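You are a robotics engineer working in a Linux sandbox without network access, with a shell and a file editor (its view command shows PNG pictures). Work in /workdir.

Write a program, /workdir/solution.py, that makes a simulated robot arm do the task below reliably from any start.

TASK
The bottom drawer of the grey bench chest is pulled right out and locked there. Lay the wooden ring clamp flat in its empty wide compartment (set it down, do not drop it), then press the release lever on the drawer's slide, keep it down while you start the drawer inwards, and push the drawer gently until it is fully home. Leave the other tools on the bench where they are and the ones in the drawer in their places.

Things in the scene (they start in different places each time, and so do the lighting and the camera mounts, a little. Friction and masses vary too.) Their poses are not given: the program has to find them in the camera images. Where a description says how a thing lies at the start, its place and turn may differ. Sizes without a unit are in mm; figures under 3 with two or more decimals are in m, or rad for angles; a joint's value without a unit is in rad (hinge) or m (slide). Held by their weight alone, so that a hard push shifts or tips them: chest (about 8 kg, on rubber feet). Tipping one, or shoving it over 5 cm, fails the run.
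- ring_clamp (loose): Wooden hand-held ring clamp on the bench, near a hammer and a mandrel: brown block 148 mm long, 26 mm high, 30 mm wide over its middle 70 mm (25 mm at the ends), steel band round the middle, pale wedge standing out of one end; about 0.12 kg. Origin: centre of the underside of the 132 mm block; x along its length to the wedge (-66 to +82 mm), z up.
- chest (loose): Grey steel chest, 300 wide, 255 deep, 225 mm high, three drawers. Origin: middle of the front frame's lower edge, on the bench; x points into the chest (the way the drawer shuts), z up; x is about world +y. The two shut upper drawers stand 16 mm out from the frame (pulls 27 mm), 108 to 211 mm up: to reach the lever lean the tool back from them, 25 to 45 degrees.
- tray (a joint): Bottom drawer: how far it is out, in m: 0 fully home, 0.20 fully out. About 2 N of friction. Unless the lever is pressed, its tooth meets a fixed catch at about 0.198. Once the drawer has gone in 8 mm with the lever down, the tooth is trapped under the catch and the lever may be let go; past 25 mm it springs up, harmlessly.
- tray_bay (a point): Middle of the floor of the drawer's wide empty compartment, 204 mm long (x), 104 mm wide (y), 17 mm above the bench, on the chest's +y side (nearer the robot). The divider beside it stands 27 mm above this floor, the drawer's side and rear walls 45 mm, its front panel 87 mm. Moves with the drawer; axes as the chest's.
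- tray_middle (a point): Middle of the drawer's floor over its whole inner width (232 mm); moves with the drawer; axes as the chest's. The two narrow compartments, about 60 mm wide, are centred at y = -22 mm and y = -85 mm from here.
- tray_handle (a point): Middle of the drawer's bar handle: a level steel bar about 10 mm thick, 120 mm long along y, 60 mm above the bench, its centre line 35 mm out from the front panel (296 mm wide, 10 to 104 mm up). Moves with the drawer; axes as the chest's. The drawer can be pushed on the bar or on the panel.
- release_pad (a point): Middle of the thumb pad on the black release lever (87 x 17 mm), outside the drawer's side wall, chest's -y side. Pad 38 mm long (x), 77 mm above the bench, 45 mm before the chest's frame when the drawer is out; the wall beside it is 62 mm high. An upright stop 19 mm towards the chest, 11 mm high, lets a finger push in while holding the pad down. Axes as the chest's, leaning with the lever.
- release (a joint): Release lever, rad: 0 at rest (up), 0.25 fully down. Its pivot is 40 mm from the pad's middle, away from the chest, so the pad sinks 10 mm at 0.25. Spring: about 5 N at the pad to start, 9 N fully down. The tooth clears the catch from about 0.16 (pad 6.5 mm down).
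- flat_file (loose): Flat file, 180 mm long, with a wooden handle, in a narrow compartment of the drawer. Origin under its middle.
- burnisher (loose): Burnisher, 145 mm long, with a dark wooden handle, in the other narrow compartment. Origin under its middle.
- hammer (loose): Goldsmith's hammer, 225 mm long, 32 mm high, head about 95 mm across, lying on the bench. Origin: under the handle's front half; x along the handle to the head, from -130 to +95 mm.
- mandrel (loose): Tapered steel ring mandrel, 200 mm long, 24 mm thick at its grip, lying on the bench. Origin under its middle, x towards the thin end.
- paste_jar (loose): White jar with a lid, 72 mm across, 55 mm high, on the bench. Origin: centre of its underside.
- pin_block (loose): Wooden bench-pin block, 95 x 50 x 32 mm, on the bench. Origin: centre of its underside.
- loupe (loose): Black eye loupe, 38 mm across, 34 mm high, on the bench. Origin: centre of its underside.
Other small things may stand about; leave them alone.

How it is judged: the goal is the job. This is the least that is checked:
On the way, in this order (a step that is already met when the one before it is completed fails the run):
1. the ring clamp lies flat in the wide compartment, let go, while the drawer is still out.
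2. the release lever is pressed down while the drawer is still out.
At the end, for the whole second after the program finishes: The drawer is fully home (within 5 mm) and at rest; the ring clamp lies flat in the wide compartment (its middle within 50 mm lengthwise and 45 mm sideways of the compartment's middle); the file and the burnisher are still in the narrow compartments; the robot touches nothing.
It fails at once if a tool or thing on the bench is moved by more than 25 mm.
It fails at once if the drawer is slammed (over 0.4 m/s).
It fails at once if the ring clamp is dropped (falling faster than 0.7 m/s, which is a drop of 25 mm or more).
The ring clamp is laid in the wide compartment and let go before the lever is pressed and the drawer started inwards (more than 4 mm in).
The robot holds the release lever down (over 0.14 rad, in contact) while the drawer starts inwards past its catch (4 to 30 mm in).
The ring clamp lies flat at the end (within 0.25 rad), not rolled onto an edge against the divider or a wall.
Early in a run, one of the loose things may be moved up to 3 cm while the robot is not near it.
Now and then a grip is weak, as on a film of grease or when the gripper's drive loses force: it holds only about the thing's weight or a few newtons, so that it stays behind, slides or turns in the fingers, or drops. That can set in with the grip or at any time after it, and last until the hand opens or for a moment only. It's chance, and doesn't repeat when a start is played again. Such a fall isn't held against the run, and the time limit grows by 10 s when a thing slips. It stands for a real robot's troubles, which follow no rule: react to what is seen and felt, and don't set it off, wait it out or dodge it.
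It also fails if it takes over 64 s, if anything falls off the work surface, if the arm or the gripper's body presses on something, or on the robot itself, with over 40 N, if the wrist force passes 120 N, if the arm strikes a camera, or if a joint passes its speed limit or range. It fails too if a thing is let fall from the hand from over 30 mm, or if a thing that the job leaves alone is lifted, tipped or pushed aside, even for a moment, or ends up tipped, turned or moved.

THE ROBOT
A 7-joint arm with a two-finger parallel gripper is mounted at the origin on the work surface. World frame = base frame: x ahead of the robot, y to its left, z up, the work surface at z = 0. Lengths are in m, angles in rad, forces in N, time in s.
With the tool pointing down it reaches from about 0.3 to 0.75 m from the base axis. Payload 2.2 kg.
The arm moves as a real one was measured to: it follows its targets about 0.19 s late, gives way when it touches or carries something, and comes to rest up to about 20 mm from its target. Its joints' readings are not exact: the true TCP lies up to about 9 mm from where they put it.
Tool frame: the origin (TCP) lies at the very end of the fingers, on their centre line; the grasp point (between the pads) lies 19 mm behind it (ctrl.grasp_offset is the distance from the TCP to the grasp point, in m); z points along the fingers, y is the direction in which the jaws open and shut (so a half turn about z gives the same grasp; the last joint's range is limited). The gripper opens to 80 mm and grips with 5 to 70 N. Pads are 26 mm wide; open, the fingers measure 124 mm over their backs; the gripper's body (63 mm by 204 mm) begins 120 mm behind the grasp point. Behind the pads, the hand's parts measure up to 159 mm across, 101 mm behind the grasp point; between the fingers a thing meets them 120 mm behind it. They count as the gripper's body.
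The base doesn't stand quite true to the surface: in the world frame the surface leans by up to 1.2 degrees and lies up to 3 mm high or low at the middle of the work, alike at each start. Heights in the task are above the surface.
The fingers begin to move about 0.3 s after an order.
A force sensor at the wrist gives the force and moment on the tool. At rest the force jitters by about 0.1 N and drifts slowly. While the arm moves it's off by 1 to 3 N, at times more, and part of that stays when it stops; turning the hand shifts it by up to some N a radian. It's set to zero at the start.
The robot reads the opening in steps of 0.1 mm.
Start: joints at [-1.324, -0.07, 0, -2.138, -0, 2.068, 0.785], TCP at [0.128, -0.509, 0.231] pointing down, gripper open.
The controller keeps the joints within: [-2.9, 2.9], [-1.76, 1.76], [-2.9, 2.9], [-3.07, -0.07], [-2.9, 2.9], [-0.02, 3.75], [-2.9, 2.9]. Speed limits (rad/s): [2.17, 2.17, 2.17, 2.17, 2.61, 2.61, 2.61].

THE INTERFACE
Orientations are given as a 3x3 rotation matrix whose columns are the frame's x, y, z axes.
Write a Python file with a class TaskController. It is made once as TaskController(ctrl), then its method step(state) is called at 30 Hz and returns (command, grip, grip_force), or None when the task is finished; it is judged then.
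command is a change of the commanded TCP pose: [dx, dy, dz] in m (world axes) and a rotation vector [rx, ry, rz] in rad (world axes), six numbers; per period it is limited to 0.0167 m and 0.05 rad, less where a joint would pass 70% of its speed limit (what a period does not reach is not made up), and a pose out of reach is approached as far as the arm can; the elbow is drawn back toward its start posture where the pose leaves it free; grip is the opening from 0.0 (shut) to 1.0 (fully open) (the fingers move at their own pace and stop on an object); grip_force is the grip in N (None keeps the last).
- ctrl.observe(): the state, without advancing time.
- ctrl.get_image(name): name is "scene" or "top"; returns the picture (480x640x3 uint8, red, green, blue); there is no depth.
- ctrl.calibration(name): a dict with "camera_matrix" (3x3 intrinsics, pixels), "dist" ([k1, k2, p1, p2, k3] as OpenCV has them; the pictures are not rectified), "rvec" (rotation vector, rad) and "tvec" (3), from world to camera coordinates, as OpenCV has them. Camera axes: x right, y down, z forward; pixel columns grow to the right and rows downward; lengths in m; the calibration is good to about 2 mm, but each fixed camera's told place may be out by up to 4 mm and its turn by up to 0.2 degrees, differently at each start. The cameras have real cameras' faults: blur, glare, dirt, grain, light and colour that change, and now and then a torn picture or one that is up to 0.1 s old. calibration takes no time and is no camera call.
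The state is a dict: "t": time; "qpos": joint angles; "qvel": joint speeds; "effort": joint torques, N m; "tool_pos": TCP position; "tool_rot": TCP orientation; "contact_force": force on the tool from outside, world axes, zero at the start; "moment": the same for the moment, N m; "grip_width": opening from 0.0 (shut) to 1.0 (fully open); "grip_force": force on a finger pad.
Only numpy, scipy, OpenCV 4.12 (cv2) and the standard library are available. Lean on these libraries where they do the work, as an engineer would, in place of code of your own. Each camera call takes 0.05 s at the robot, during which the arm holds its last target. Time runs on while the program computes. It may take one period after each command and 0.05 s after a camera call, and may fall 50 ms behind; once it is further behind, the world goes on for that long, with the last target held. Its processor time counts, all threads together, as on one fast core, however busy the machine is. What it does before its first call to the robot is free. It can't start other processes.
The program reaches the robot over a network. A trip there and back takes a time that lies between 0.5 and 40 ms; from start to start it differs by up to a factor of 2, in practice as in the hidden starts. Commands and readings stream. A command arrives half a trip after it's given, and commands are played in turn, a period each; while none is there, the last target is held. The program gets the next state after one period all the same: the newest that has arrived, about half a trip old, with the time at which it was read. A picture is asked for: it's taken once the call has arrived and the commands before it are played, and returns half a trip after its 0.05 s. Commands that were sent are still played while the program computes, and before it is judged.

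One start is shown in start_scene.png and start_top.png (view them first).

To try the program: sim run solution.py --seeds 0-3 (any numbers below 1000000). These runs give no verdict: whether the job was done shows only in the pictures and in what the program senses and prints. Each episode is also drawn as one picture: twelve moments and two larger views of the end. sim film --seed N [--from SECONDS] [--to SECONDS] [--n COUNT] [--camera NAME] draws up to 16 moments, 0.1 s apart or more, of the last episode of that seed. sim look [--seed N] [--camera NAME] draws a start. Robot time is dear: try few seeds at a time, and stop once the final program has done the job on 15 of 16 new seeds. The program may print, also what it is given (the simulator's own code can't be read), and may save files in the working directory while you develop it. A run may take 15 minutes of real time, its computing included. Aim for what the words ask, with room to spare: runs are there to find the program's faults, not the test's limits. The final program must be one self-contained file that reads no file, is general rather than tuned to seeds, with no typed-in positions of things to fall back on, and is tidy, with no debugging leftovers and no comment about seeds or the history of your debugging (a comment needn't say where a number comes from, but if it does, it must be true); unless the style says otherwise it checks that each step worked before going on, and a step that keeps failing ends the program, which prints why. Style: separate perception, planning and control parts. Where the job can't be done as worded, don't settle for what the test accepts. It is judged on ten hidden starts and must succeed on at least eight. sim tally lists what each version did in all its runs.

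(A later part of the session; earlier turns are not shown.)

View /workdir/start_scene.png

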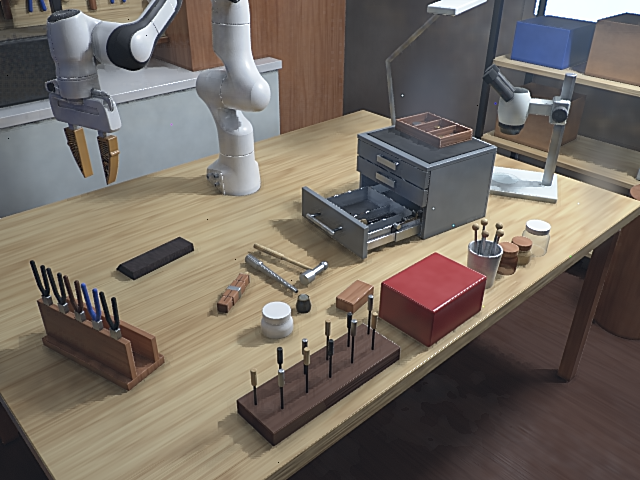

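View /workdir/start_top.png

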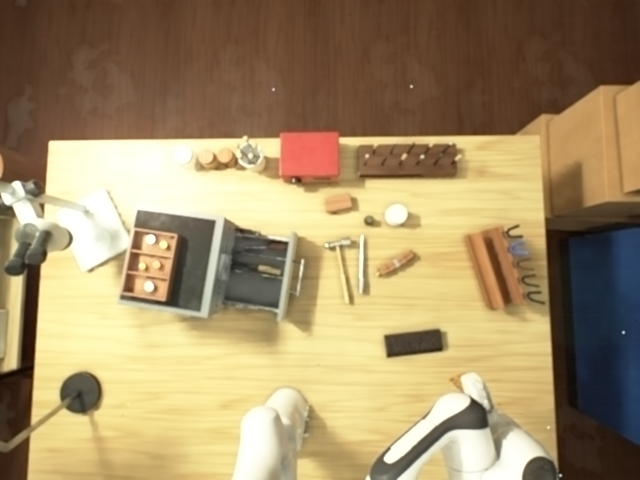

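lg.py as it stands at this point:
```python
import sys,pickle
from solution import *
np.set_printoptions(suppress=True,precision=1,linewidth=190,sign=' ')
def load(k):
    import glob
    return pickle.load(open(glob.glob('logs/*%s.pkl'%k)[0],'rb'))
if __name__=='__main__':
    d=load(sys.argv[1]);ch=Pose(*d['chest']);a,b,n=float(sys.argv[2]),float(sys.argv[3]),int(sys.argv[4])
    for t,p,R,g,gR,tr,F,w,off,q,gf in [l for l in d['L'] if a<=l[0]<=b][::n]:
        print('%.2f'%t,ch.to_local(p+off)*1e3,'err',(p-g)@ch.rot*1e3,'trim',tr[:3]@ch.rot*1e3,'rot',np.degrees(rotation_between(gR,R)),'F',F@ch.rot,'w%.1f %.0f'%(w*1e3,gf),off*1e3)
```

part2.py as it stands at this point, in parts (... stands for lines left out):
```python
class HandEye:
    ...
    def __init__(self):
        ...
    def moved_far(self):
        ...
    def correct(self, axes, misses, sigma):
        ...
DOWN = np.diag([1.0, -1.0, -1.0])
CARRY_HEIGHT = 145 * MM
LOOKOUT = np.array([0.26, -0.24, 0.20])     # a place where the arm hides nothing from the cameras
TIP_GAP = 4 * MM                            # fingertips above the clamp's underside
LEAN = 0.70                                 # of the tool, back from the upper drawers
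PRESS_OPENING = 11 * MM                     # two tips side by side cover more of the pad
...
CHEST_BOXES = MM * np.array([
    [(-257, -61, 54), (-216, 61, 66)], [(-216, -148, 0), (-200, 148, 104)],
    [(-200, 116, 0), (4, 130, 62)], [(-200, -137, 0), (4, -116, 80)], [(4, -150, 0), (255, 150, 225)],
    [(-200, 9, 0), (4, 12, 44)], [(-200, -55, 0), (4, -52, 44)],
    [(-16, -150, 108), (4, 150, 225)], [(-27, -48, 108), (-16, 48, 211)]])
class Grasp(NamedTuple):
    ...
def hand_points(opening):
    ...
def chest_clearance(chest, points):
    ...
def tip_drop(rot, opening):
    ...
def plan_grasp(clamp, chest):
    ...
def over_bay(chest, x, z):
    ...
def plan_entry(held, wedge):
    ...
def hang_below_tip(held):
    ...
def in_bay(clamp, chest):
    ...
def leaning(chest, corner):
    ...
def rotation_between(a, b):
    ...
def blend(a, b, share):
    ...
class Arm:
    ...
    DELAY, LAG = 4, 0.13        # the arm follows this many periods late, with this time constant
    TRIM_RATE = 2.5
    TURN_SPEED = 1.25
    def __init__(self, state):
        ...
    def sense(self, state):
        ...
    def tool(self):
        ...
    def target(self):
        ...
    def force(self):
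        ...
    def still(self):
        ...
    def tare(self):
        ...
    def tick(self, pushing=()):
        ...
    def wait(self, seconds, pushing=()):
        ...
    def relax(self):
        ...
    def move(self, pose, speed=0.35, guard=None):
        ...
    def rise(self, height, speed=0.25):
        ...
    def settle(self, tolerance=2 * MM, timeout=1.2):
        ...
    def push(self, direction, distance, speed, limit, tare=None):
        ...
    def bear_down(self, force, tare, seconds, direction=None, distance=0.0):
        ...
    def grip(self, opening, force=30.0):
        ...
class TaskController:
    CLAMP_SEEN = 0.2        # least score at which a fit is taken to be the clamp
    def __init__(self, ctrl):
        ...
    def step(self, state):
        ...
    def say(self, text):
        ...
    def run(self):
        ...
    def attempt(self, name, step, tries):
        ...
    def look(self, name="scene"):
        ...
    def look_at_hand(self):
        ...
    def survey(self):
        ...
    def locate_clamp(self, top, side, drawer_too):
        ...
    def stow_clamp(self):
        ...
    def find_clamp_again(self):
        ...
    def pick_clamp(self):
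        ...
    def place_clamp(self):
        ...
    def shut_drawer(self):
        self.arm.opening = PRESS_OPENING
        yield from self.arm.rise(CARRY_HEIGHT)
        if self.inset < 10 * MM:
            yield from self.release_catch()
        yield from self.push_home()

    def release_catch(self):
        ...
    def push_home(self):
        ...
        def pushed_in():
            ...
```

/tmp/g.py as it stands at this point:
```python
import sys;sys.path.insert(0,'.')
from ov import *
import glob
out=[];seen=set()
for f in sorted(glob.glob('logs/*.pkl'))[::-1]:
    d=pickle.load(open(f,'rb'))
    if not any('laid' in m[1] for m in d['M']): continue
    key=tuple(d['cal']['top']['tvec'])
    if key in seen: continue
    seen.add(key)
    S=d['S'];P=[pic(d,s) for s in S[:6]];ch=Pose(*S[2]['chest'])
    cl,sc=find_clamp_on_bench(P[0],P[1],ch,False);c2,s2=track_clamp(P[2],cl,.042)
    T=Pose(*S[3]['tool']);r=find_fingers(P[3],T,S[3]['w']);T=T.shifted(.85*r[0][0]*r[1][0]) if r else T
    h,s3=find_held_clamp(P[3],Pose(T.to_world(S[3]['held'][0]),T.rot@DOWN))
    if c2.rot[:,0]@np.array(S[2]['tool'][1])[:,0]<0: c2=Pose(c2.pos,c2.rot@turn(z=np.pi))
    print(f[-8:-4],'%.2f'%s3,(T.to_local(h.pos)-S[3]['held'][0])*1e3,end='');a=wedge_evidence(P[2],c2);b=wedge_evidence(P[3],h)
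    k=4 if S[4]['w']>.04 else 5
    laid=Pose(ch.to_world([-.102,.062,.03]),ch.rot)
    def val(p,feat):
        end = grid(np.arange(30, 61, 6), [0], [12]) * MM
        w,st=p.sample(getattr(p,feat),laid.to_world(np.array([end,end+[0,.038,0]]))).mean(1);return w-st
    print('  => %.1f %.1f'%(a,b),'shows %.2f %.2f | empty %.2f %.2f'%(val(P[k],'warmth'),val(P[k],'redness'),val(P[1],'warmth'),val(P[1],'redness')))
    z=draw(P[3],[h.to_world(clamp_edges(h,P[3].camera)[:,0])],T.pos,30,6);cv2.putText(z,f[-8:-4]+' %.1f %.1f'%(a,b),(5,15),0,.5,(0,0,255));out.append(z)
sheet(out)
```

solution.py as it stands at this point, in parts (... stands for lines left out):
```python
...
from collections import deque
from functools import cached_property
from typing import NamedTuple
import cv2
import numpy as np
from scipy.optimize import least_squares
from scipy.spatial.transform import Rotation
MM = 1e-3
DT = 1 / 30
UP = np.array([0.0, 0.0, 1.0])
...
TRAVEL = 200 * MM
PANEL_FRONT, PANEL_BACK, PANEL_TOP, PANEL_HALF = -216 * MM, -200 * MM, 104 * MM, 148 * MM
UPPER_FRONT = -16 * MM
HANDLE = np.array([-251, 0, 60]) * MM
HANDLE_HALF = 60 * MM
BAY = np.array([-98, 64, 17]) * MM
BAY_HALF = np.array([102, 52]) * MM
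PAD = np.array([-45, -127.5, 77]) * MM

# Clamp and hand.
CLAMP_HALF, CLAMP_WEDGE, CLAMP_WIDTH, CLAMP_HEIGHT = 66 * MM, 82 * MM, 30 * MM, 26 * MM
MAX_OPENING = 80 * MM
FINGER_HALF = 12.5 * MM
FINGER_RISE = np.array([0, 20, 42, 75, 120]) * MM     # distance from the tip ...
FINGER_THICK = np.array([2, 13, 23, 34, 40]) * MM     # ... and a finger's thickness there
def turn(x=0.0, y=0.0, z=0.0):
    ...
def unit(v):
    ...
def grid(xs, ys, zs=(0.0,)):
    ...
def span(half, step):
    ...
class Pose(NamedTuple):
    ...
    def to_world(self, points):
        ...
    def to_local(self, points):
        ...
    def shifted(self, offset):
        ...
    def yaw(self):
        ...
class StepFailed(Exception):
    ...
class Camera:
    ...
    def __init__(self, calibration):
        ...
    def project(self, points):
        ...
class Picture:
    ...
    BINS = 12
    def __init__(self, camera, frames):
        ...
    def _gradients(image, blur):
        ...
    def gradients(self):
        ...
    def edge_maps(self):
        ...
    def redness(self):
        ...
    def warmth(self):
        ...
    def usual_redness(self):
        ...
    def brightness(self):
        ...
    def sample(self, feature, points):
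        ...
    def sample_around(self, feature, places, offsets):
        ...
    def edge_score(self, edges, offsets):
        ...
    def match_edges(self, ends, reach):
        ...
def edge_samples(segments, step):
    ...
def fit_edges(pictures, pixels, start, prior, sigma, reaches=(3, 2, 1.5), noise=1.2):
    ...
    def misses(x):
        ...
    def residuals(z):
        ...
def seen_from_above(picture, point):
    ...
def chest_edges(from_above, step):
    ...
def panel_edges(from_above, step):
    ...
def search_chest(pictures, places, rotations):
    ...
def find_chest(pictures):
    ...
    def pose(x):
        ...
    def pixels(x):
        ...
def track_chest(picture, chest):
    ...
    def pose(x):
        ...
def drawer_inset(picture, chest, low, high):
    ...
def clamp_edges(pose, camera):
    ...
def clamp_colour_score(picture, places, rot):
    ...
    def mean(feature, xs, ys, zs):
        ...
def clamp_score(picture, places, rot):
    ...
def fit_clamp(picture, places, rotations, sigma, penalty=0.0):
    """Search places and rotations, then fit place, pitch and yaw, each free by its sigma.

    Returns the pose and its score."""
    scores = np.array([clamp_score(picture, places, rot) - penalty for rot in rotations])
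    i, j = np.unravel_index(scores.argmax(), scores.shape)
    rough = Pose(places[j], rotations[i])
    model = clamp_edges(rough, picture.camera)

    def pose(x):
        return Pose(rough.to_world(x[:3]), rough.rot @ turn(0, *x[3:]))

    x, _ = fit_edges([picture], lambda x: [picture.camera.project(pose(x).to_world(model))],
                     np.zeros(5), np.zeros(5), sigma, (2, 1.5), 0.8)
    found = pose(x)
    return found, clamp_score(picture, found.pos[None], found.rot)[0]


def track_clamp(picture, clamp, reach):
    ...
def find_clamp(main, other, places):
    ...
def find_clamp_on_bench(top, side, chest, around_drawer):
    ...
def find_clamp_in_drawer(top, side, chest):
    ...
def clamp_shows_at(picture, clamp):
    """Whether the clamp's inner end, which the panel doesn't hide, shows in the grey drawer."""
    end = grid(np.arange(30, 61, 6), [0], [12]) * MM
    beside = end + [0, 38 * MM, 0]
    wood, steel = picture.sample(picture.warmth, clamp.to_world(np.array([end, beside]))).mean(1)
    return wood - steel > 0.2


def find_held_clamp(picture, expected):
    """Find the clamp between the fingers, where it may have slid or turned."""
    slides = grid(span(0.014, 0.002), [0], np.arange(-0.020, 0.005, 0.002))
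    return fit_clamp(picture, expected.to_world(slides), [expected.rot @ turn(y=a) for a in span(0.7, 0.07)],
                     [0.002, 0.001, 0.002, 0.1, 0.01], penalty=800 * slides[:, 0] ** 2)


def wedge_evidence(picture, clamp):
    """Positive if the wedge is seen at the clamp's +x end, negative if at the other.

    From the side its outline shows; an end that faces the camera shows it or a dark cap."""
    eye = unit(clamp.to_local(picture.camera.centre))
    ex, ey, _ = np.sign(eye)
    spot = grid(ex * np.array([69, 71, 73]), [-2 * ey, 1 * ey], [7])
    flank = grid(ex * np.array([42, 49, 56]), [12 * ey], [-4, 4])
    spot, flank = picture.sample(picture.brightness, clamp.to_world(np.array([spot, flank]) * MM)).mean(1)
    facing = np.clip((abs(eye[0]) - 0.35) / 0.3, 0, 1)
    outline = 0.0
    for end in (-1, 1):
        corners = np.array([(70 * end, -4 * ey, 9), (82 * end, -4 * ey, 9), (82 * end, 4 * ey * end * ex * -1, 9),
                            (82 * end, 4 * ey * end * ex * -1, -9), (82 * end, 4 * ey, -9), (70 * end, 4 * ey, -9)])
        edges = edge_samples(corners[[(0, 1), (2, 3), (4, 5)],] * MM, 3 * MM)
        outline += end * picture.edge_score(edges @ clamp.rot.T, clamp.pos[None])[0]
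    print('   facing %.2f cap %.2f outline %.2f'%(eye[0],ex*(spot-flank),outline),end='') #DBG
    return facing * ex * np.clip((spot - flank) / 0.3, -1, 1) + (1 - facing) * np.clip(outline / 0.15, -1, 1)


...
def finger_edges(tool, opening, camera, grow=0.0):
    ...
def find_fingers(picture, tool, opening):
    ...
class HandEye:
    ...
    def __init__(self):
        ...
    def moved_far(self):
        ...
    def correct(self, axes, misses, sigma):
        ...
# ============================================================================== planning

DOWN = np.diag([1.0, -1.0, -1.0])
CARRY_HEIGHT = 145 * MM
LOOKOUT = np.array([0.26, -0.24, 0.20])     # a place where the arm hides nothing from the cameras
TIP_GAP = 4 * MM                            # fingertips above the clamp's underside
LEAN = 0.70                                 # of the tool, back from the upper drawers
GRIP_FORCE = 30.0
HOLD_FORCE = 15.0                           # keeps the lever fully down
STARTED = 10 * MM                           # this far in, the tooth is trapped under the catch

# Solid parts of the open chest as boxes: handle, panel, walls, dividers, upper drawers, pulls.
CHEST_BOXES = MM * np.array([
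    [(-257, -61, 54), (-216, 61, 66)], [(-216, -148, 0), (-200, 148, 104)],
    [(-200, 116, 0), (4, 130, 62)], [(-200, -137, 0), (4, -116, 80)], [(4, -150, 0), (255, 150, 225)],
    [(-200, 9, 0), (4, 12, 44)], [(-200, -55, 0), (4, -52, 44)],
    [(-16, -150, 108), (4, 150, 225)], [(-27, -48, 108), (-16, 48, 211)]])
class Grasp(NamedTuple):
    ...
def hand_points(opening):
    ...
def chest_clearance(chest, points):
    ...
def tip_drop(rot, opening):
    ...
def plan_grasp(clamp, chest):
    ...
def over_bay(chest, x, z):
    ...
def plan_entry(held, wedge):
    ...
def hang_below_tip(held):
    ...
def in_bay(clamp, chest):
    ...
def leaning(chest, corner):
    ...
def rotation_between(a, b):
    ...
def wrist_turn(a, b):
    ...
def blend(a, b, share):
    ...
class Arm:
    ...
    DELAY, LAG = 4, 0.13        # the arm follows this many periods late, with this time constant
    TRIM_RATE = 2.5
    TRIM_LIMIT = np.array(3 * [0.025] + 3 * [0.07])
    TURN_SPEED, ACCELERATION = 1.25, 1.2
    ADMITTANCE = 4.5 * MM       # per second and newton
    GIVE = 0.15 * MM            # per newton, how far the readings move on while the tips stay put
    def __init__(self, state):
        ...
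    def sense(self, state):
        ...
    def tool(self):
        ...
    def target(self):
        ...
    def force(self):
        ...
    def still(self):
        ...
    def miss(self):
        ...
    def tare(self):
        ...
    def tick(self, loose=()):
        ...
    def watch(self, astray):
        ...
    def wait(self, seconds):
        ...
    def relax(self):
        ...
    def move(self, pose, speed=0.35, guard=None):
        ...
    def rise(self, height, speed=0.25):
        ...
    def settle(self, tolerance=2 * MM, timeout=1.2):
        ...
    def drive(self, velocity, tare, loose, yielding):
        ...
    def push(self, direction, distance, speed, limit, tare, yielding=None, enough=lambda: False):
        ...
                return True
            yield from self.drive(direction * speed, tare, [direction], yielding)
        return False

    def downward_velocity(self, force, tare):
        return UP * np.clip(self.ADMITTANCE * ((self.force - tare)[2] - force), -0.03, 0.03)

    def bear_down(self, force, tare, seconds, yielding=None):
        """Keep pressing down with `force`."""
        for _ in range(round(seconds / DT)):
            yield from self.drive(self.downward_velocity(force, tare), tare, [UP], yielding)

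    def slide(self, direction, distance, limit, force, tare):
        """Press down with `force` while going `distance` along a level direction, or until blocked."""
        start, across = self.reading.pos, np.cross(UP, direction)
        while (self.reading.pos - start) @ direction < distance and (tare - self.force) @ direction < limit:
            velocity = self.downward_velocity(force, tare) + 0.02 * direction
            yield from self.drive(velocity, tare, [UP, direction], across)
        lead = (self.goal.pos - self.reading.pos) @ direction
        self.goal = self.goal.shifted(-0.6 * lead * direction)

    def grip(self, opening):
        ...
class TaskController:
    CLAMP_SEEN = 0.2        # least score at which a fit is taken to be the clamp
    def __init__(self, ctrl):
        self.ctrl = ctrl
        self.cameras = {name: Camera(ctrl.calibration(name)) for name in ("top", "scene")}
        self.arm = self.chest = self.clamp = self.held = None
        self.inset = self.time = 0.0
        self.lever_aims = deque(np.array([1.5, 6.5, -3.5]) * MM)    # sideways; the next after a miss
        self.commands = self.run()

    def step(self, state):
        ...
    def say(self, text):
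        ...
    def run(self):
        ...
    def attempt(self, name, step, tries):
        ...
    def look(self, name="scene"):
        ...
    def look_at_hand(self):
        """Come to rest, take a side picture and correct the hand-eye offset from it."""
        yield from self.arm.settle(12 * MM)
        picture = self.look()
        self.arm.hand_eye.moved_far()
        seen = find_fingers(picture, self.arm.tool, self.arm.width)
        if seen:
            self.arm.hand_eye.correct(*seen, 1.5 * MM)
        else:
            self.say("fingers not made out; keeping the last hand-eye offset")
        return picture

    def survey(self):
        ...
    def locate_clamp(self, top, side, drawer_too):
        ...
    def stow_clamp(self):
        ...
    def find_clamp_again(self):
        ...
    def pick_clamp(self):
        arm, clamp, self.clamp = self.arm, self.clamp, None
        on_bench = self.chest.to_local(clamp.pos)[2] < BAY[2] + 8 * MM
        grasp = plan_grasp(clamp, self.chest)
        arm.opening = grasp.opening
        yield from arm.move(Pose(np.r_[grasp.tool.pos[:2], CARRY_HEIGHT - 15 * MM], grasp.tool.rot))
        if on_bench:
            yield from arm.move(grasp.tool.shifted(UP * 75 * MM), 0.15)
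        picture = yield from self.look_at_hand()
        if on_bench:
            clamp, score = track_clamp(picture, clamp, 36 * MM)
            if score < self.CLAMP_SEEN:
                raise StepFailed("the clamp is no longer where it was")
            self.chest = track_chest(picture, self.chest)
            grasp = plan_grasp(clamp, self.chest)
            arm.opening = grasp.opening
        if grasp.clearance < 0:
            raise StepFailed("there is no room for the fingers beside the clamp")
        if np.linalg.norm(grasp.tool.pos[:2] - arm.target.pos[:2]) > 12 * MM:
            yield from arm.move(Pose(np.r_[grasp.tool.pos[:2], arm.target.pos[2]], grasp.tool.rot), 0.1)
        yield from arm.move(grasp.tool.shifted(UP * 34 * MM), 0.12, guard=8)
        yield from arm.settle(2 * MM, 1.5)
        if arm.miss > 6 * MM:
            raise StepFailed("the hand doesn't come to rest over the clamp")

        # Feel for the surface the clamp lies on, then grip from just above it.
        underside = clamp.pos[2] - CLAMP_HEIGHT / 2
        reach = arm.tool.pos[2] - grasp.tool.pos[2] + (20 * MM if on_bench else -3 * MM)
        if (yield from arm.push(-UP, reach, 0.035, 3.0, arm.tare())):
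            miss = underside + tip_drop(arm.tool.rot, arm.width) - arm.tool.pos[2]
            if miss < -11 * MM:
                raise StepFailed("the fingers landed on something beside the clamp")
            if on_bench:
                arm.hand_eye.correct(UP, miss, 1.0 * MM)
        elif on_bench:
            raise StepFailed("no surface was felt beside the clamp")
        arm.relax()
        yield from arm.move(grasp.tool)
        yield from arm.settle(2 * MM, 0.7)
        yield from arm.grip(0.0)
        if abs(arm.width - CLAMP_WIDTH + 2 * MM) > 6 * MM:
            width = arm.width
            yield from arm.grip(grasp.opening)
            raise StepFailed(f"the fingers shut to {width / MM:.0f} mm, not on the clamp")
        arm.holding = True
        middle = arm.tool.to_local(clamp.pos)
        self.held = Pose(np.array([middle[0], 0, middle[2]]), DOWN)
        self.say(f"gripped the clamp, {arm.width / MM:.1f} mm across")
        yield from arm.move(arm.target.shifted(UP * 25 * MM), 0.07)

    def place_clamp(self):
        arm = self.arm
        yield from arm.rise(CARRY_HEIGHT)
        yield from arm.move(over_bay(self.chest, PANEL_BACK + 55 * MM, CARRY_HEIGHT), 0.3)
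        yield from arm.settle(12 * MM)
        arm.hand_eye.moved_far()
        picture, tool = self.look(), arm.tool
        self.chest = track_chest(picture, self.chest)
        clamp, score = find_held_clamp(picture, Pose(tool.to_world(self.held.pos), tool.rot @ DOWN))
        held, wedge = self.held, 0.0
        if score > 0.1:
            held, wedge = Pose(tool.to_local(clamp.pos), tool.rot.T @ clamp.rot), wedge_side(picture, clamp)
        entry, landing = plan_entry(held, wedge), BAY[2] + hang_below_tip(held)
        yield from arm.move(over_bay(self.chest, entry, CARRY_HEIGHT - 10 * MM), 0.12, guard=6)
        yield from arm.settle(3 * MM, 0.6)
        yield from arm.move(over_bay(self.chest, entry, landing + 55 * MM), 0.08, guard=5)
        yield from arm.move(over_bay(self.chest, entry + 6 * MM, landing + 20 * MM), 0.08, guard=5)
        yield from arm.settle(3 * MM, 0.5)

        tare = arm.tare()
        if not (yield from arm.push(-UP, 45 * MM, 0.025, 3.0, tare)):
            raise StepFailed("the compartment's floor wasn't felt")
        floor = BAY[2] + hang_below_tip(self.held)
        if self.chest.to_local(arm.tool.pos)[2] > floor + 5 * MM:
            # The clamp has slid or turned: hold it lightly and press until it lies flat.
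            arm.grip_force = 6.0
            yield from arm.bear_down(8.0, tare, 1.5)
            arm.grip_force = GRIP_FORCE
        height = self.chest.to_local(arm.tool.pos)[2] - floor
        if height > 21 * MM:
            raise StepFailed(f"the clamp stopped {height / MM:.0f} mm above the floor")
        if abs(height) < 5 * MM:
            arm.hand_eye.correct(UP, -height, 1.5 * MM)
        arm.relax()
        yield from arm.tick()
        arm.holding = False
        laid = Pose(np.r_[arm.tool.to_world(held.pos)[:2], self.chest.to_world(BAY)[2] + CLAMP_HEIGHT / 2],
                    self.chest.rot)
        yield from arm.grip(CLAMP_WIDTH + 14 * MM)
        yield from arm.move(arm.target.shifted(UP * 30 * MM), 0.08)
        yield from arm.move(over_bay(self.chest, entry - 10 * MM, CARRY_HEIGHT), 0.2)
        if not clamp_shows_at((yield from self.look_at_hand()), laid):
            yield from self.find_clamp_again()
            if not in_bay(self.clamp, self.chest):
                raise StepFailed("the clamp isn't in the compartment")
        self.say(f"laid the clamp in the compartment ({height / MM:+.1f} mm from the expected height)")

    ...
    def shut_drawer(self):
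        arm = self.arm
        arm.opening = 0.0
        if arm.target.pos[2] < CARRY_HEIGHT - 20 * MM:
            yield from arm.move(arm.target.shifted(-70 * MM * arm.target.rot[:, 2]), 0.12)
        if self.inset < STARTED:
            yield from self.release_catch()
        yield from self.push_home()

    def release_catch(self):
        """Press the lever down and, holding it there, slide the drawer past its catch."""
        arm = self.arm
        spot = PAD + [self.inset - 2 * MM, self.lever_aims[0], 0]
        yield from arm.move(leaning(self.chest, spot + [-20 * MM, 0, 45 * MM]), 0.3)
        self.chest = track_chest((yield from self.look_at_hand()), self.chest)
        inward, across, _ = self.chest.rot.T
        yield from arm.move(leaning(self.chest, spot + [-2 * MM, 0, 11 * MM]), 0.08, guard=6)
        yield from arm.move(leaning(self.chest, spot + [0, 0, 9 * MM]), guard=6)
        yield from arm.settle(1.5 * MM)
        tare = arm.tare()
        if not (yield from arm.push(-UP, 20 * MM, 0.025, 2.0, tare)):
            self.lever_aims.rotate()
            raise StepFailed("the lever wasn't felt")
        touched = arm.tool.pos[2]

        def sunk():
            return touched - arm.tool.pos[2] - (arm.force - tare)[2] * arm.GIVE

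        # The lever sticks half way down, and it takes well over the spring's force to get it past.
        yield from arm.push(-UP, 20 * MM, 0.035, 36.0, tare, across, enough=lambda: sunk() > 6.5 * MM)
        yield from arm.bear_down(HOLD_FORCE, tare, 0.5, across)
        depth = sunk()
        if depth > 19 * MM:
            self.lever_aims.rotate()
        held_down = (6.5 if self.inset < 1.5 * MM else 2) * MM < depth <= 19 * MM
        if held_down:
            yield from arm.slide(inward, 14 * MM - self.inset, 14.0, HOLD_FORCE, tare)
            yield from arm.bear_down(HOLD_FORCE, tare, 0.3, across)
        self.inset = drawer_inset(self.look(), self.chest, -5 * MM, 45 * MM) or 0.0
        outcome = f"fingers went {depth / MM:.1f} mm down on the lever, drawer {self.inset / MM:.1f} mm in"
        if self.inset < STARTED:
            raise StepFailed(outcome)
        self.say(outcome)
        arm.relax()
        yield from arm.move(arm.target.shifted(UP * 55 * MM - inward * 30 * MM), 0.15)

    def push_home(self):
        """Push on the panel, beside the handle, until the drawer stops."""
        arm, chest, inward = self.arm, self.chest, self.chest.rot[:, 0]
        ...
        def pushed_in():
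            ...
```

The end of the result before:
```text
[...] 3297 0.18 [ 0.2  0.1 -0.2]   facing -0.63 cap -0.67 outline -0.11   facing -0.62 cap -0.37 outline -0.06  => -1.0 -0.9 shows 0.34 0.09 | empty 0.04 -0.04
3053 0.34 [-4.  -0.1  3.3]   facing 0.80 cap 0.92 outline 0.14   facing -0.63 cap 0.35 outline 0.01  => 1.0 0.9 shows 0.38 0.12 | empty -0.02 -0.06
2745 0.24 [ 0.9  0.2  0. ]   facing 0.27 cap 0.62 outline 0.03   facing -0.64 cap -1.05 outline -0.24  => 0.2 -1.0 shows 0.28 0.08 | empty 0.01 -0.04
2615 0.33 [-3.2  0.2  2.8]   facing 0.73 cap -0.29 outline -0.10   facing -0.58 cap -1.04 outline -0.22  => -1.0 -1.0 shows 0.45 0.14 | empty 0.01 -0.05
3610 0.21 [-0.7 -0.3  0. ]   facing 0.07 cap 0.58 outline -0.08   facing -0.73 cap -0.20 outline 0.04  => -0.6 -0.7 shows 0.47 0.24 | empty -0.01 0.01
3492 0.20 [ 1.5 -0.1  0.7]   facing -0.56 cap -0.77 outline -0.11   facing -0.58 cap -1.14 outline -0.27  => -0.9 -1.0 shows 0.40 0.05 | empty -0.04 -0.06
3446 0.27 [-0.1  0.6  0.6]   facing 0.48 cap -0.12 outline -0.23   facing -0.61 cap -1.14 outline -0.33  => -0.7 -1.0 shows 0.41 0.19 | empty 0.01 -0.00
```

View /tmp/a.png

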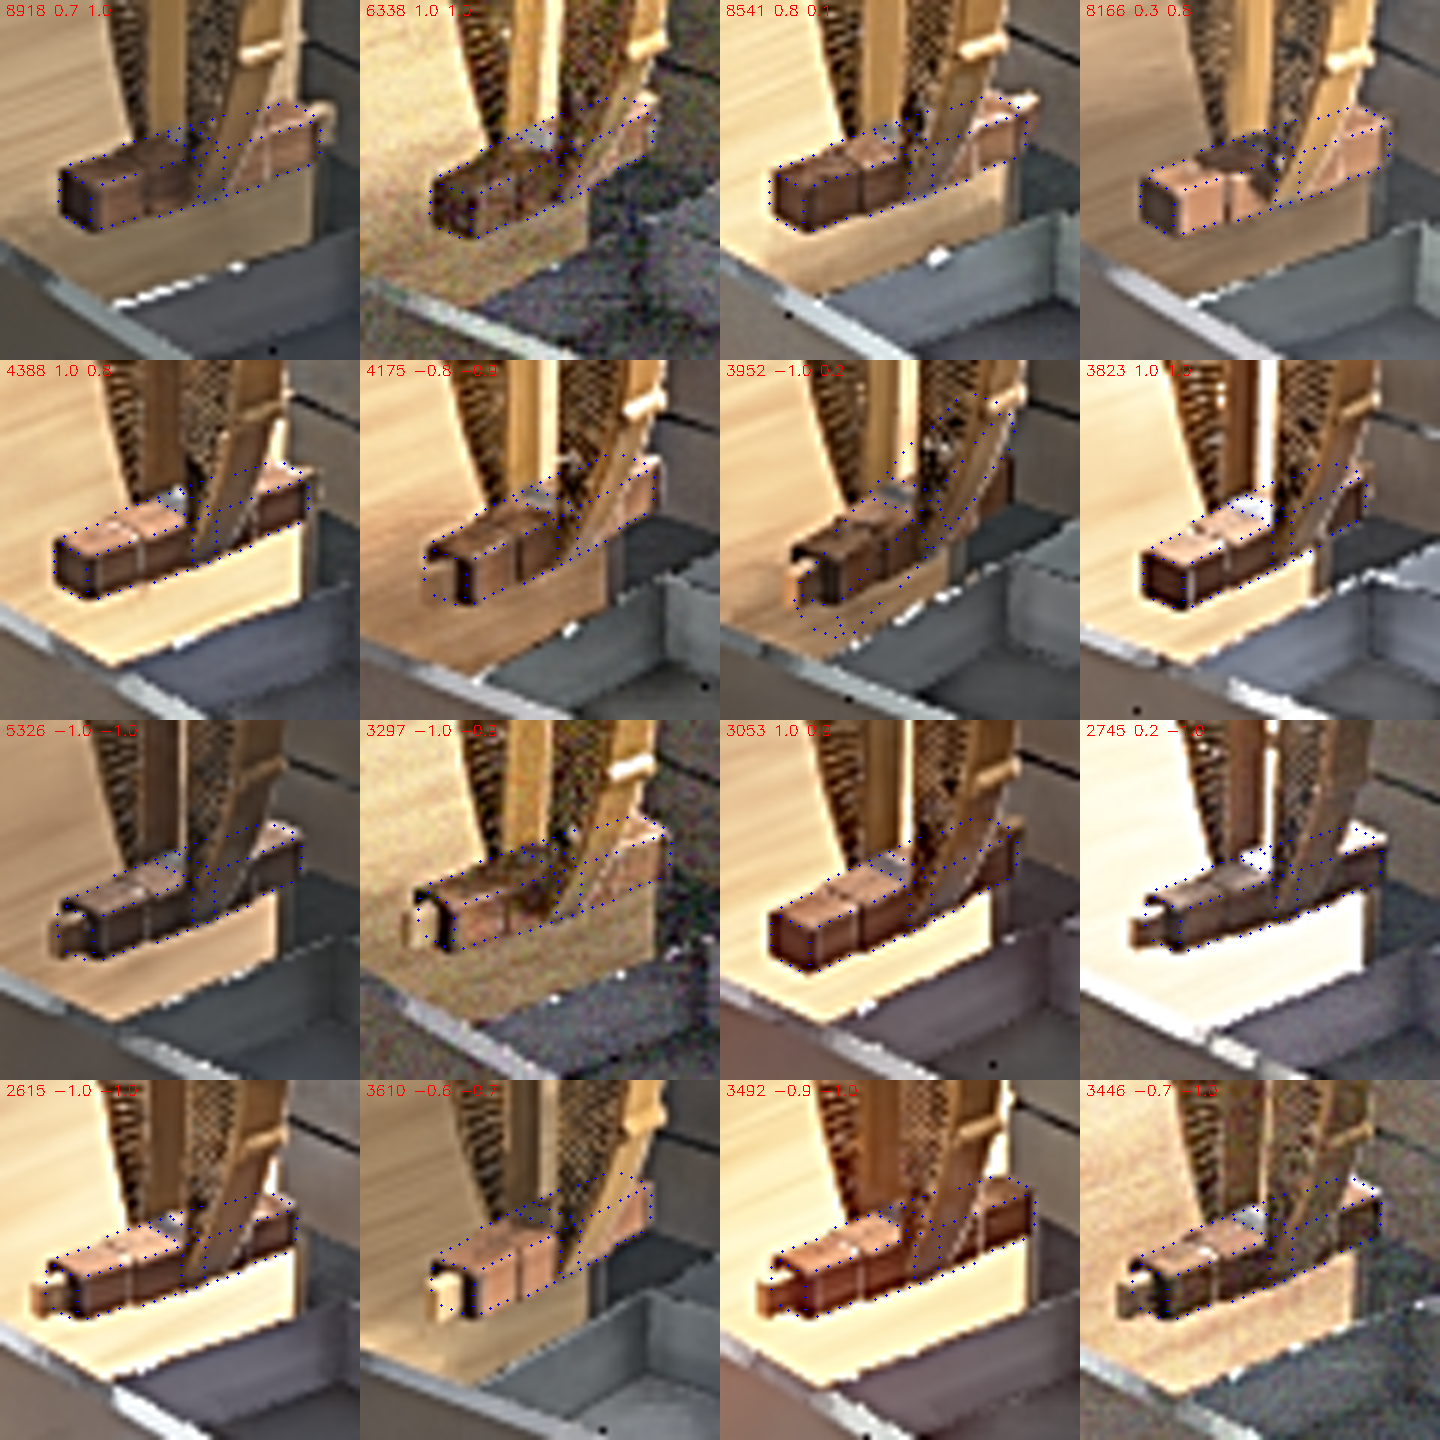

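```bash
cd /workdir; python3 - <<'E'
s=open('solution.py').read()
def rep(a,b):
    global s
    assert s.count(a)==1,(a,s.count(a));s=s.replace(a,b)
s=''.join(l for l in s.splitlines(True) if '#DBG' not in l)
rep('''    return fit_clamp(picture, expected.to_world(slides), [expected.rot @ turn(y=a) for a in span(0.7, 0.07)],
                     [0.002, 0.001, 0.002, 0.1, 0.01], penalty=800 * slides[:, 0] ** 2)
''','''    pitches = span(0.7, 0.07)
    unlikely = 800 * slides[:, 0] ** 2 + 0.2 * np.abs(pitches)[:, None]
    return fit_clamp(picture, expected.to_world(slides), [expected.rot @ turn(y=a) for a in pitches],
                     [0.002, 0.001, 0.002, 0.1, 0.01], unlikely)
''')
rep("clamp_score(picture, places, rot) - penalty for rot in rotations])","clamp_score(picture, places, rot) for rot in rotations]) - penalty")
rep('''        corners = np.array([(70 * end, -4 * ey, 9), (82 * end, -4 * ey, 9), (82 * end, 4 * ey * end * ex * -1, 9),
                            (82 * end, 4 * ey * end * ex * -1, -9), (82 * end, 4 * ey, -9), (70 * end, 4 * ey, -9)])
        edges = edge_samples(corners[[(0, 1), (2, 3), (4, 5)],] * MM, 3 * MM)
''','''        root, tip, near, rim = 70 * end, 82 * end, 4 * ey, -4 * ey * ex * end
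        lines = [((root, -near, 9), (tip, -near, 9)), ((tip, rim, 9), (tip, rim, -9)),
                 ((tip, near, -9), (root, near, -9))]
        edges = edge_samples(np.array(lines) * MM, 3 * MM)
''')
rep('''picture.sample(picture.warmth, clamp.to_world(np.array([end, beside]))).mean(1)
    return wood - steel > 0.2''','''picture.sample(picture.warmth + picture.redness, clamp.to_world([end, beside])).mean(1)
    return wood - steel > 0.17''')
rep("PAD = np.array([-45, -127.5, 77]) * MM","PAD = np.array([-45, -130.5, 77]) * MM")
rep("np.array([1.5, 6.5, -3.5])","np.array([0, 4, -4])")
rep("GRIP_FORCE = 30.0\n","GRIP_FORCE = 30.0\nPRESS_OPENING = 5 * MM                      # widens the tips, but can't take the lever between them\n")
rep("        arm.opening = 0.0\n","        arm.opening = PRESS_OPENING\n")
rep('''        if seen:
            self.arm.hand_eye.correct(*seen, 1.5 * MM)
''','''        if seen:
            usable = 1 if self.arm.holding else 2       # a held clamp hides how high the tips are
            self.arm.hand_eye.correct(seen[0][:usable], seen[1][:usable], 1.5 * MM)
''')
rep('''        yield from arm.settle(12 * MM)
        arm.hand_eye.moved_far()
        picture, tool = self.look(), arm.tool
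        self.chest = track_chest(picture, self.chest)
''','''        picture = yield from self.look_at_hand()
        self.chest, tool = track_chest(picture, self.chest), arm.tool
''')
rep('''        held, wedge = self.held, 0.0
        if score > 0.1:
            held, wedge = Pose(tool.to_local(clamp.pos), tool.rot.T @ clamp.rot), wedge_side(picture, clamp)
        entry, landing = plan_entry(held, wedge), BAY[2] + hang_below_tip(held)
''','''        held = self.held
        if score > 0.1:
            held = Pose(tool.to_local(clamp.pos), tool.rot.T @ clamp.rot)
            self.wedge += wedge_evidence(picture, clamp)
        entry, landing = plan_entry(held, np.clip(self.wedge, -1, 1)), BAY[2] + hang_below_tip(held)
''')
rep('''        if grasp.clearance < 0:''','''        self.wedge = wedge_evidence(picture, clamp) * (clamp.rot[:, 0] @ grasp.tool.rot[:, 0]) if on_bench else 0.0
        if grasp.clearance < 0:''')
rep("self.inset = self.time = 0.0","self.inset = self.wedge = self.time = 0.0")
rep("track_clamp(picture, clamp, 36 * MM)","track_clamp(picture, clamp, 42 * MM)")
rep('''    def bear_down(self, force, tare, seconds, yielding=None):
        """Keep pressing down with `force`."""
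        for _ in range(round(seconds / DT)):
''','''    def bear_down(self, force, tare, seconds, yielding=None, enough=lambda: False):
        """Keep pressing down with `force`, for a time or until `enough()`."""
        for _ in range(round(seconds / DT)):
            if enough():
                return
''')
rep('''    def slide(self, direction, distance, limit, force, tare):''','''    def slide(self, direction, distance, limit, force, tare, enough):''')
rep('''        while (self.reading.pos - start) @ direction < distance and (tare - self.force) @ direction < limit:
''','''        for _ in range(round(3.0 / DT)):
            if (self.reading.pos - start) @ direction > distance or (tare - self.force) @ direction > limit or enough():
                break
''')
a=s.index("        touched = arm.tool.pos[2]");b=s.index("        self.say(outcome)")
s=s[:a]+'''        touched = arm.tool.pos

        def sunk():
            return (touched - arm.tool.pos - (arm.force - tare) * arm.GIVE)[2]

        def slid_off():
            return sunk() > 18 * MM or abs((arm.tool.pos - touched) @ across) > 5 * MM

        # The lever sticks half way down, and it takes well over the spring's force to get it past.
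        yield from arm.push(-UP, 20 * MM, 0.035, 36.0, tare, across, lambda: sunk() > 8 * MM or slid_off())
        yield from arm.bear_down(HOLD_FORCE, tare, 0.5, across, slid_off)
        depth = sunk()
        if depth > (6.5 if self.inset < 1.5 * MM else 2) * MM:
            yield from arm.slide(inward, 14 * MM - self.inset, 14.0, HOLD_FORCE, tare, slid_off)
            yield from arm.bear_down(HOLD_FORCE, tare, 0.3, across, slid_off)
        outcome = f"lever pressed {depth / MM:.1f} mm down"
        if slid_off():
            self.lever_aims = deque([self.lever_aims[0] - np.sign((arm.tool.pos - touched) @ across) * 4 * MM])
            outcome = "the fingers slid off the lever"
            arm.relax()
            yield from arm.wait(0.3)
        self.inset = drawer_inset(self.look(), self.chest, -5 * MM, 45 * MM) or 0.0
        outcome += f", drawer {self.inset / MM:.1f} mm in"
        if self.inset < STARTED:
            raise StepFailed(outcome)
'''+s[b:]
rep("            self.lever_aims = deque([self.lever_aims[0] - np.sign((arm.tool.pos - touched) @ across) * 4 * MM])\n","            self.lever_aim -= np.sign((arm.tool.pos - touched) @ across) * 4 * MM\n")
rep("            self.lever_aims.rotate()\n","            self.lever_aim = -8 * MM if self.lever_aim > 0 else 8 * MM\n")
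rep("self.lever_aims[0], 0]","self.lever_aim, 0]")
rep("        self.lever_aims = deque(np.array([0, 4, -4]) * MM)    # sideways; the next after a miss\n","        self.lever_aim = 0.0        # sideways, changed after a miss\n")
open('solution.py','w').write(s)
E
cat solution.py devtail.py > dev.py; sim run dev.py --seeds 10-17 | grep -v drawn
cat > lv.py <<'E'
from lg import *
import glob
for f in sorted(glob.glob('logs/*.pkl'))[-int(sys.argv[1]):]:
    d=pickle.load(open(f,'rb'));ch=Pose(*d['chest']);t=[m[0] for m in d['M'] if 'lever' in m[1]]
    for t0 in t:
        L=[l for l in d['L'] if t0-5<l[0]<t0];P=np.array([ch.to_local(l[1]+l[8])*1e3 for l in L]);i=np.argmax(P[:,2]<86)
        print(f,P[i],P[-1],'wmax %.1f gf %.0f'%(max(l[7] for l in L)*1e3,L[-1][10]),L[-1][8]*1e3)
E
python3 lv.py 8
```

```text
seed 10: ran (40.74 s, 0.57 s of it while the program computed)
  peaks (forces smoothed over 0.04 s; joint_speed as a share of its limit): {'wrist_N': 26.84, 'joint_speed': 0.56}
  printed:
    /workdir/logs/r219692070.pkl
      8.5 s  gripped the clamp, 27.9 mm across
     20.6 s  laid the clamp in the compartment (+2.2 mm from the expected height)
     30.2 s  lever pressed 11.6 mm down, drawer 19.8 mm in
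     38.9 s  drawer home: 199.9 mm in by touch, 199.3 mm by sight
     38.9 s  done
seed 11: ran (42.45 s, 0.69 s of it while the program computed)
  peaks (forces smoothed over 0.04 s; joint_speed as a share of its limit): {'wrist_N': 24.79, 'joint_speed': 0.52}
  printed:
    /workdir/logs/r219692419.pkl
     10.1 s  gripped the clamp, 27.8 mm across
     22.3 s  laid the clamp in the compartment (+2.4 mm from the expected height)
     31.8 s  lever pressed 12.8 mm down, drawer 17.8 mm in
     40.5 s  drawer home: 196.3 mm in by touch, 198.8 mm by sight
     40.5 s  done
seed 12: ran (41.15 s, 0.76 s of it while the program computed)
  peaks (forces smoothed over 0.04 s; joint_speed as a share of its limit): {'wrist_N': 23.09, 'joint_speed': 0.56}
  printed:
    /workdir/logs/r219692193.pkl
     10.9 s  gripped the clamp, 27.8 mm across
     21.6 s  laid the clamp in the compartment (+3.6 mm from the expected height)
     30.7 s  lever pressed 12.1 mm down, drawer 18.9 mm in
     39.3 s  drawer home: 198.6 mm in by touch, 198.6 mm by sight
     39.3 s  done
seed 13: ran (42.22 s, 0.84 s of it while the program computed)
  peaks (forces smoothed over 0.04 s; joint_speed as a share of its limit): {'wrist_N': 23.03, 'joint_speed': 0.48}
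  printed:
    /workdir/logs/r219691800.pkl
     11.6 s  gripped the clamp, 27.8 mm across
     22.4 s  laid the clamp in the compartment (+2.9 mm from the expected height)
     31.6 s  lever pressed 12.6 mm down, drawer 18.5 mm in
     40.3 s  drawer home: 197.9 mm in by touch, 200.9 mm by sight
     40.3 s  done
seed 14: ran (52.81 s, 1.56 s of it while the program computed)
  peaks (forces smoothed over 0.04 s; joint_speed as a share of its limit): {'wrist_N': 20.72, 'joint_speed': 0.5}
  printed:
    /workdir/logs/r219875798.pkl
     10.7 s  gripped the clamp, 27.8 mm across
     11.4 s  stowing the clamp: the clamp slipped out of the fingers
     23.3 s  gripped the clamp, 27.6 mm across
     33.3 s  laid the clamp in the compartment (+1.8 mm from the expected height)
     42.1 s  the fingers slid off the lever, drawer 14.4 mm in
     50.9 s  drawer home: 198.7 mm in by touch, 198.5 mm by sight
     50.9 s  done
seed 15: ran (59.14 s, 0.75 s of it while the program computed)
  peaks (forces smoothed over 0.04 s; joint_speed as a share of its limit): {'wrist_N': 29.81, 'joint_speed': 0.52}
  printed:
    /workdir/logs/r219877233.pkl
     11.3 s  gripped the clamp, 27.8 mm across
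     22.7 s  laid the clamp in the compartment (+4.6 mm from the expected height)
     30.0 s  shutting the drawer: the fingers slid off the lever, drawer 1.3 mm in
     38.0 s  shutting the drawer: the fingers slid off the lever, drawer 0.9 mm in
     48.3 s  lever pressed 8.4 mm down, drawer 17.3 mm in
     57.3 s  drawer home: 204.4 mm in by touch, 200.8 mm by sight
     57.3 s  done
seed 16: ran (42.38 s, 0.68 s of it while the program computed)
  peaks (forces smoothed over 0.04 s; joint_speed as a share of its limit): {'wrist_N': 24.08, 'joint_speed': 0.51}
  printed:
    /workdir/logs/r219887985.pkl
      9.9 s  gripped the clamp, 27.8 mm across
     22.7 s  laid the clamp in the compartment (+1.9 mm from the expected height)
     31.5 s  lever pressed 11.4 mm down, drawer 18.1 mm in
     40.5 s  drawer home: 200.3 mm in by touch, 199.9 mm by sight
     40.5 s  done
seed 17: ran (41.53 s, 0.95 s of it while the program computed)
  peaks (forces smoothed over 0.04 s; joint_speed as a share of its limit): {'wrist_N': 24.41, 'joint_speed': 0.49}
  printed:
    /workdir/logs/r219888418.pkl
     10.2 s  gripped the clamp, 27.8 mm across
     21.5 s  laid the clamp in the compartment (+3.8 mm from the expected height)
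     30.9 s  lever pressed 12.5 mm down, drawer 18.2 mm in
     39.6 s  drawer home: 196.5 mm in by touch, 199.4 mm by sight
     39.6 s  done
8 run
logs/r219691800.pkl [ -37.5 -130.2   85.8] [ -15.4 -129.    70.3] wmax 5.2 gf 10 [ 2.   2.1  0.1]
logs/r219692070.pkl [ -37.4 -130.6   85.4] [ -14.1 -128.1   70.9] wmax 5.3 gf 11 [ 2.2  2.5  0.4]
logs/r219692193.pkl [ -37.8 -129.6   85.7] [ -15.8 -128.4   70.9] wmax 5.2 gf 10 [ 3.3  0.9 -1.1]
logs/r219692419.pkl [ -37.8 -128.5   85.7] [ -16.9 -127.7   69.2] wmax 5.2 gf 8 [-3.6 -0.7  0.1]
logs/r219875798.pkl [ -37.9 -128.9   86. ] [ -20.  -120.2   68.1] wmax 5.2 gf 4 [-0.1  1.5  1.3]
logs/r219877233.pkl [ -37.7 -130.2   85.6] [ -33.5 -123.5   67.7] wmax 5.2 gf 11 [ 0.1  4.2  1.1]
logs/r219877233.pkl [ -36.4 -134.1   85.6] [ -33.9 -148.9   66.4] wmax 5.2 gf 2 [ 0.7  4.7  1.3]
logs/r219877233.pkl [ -36.4 -130.8   85.2] [ -18.5 -132.2   66.4] wmax 8.9 gf 30 [ 0.8  5.   1.7]
logs/r219887985.pkl [ -37.7 -131.4   85.2] [ -16.5 -134.8   70. ] wmax 5.2 gf 11 [ 0.4  2.   0.1]
logs/r219888418.pkl [ -37.2 -131.7   85.8] [ -15.8 -129.    70.9] wmax 5.3 gf 10 [-2.4  2.7  0.4]
```

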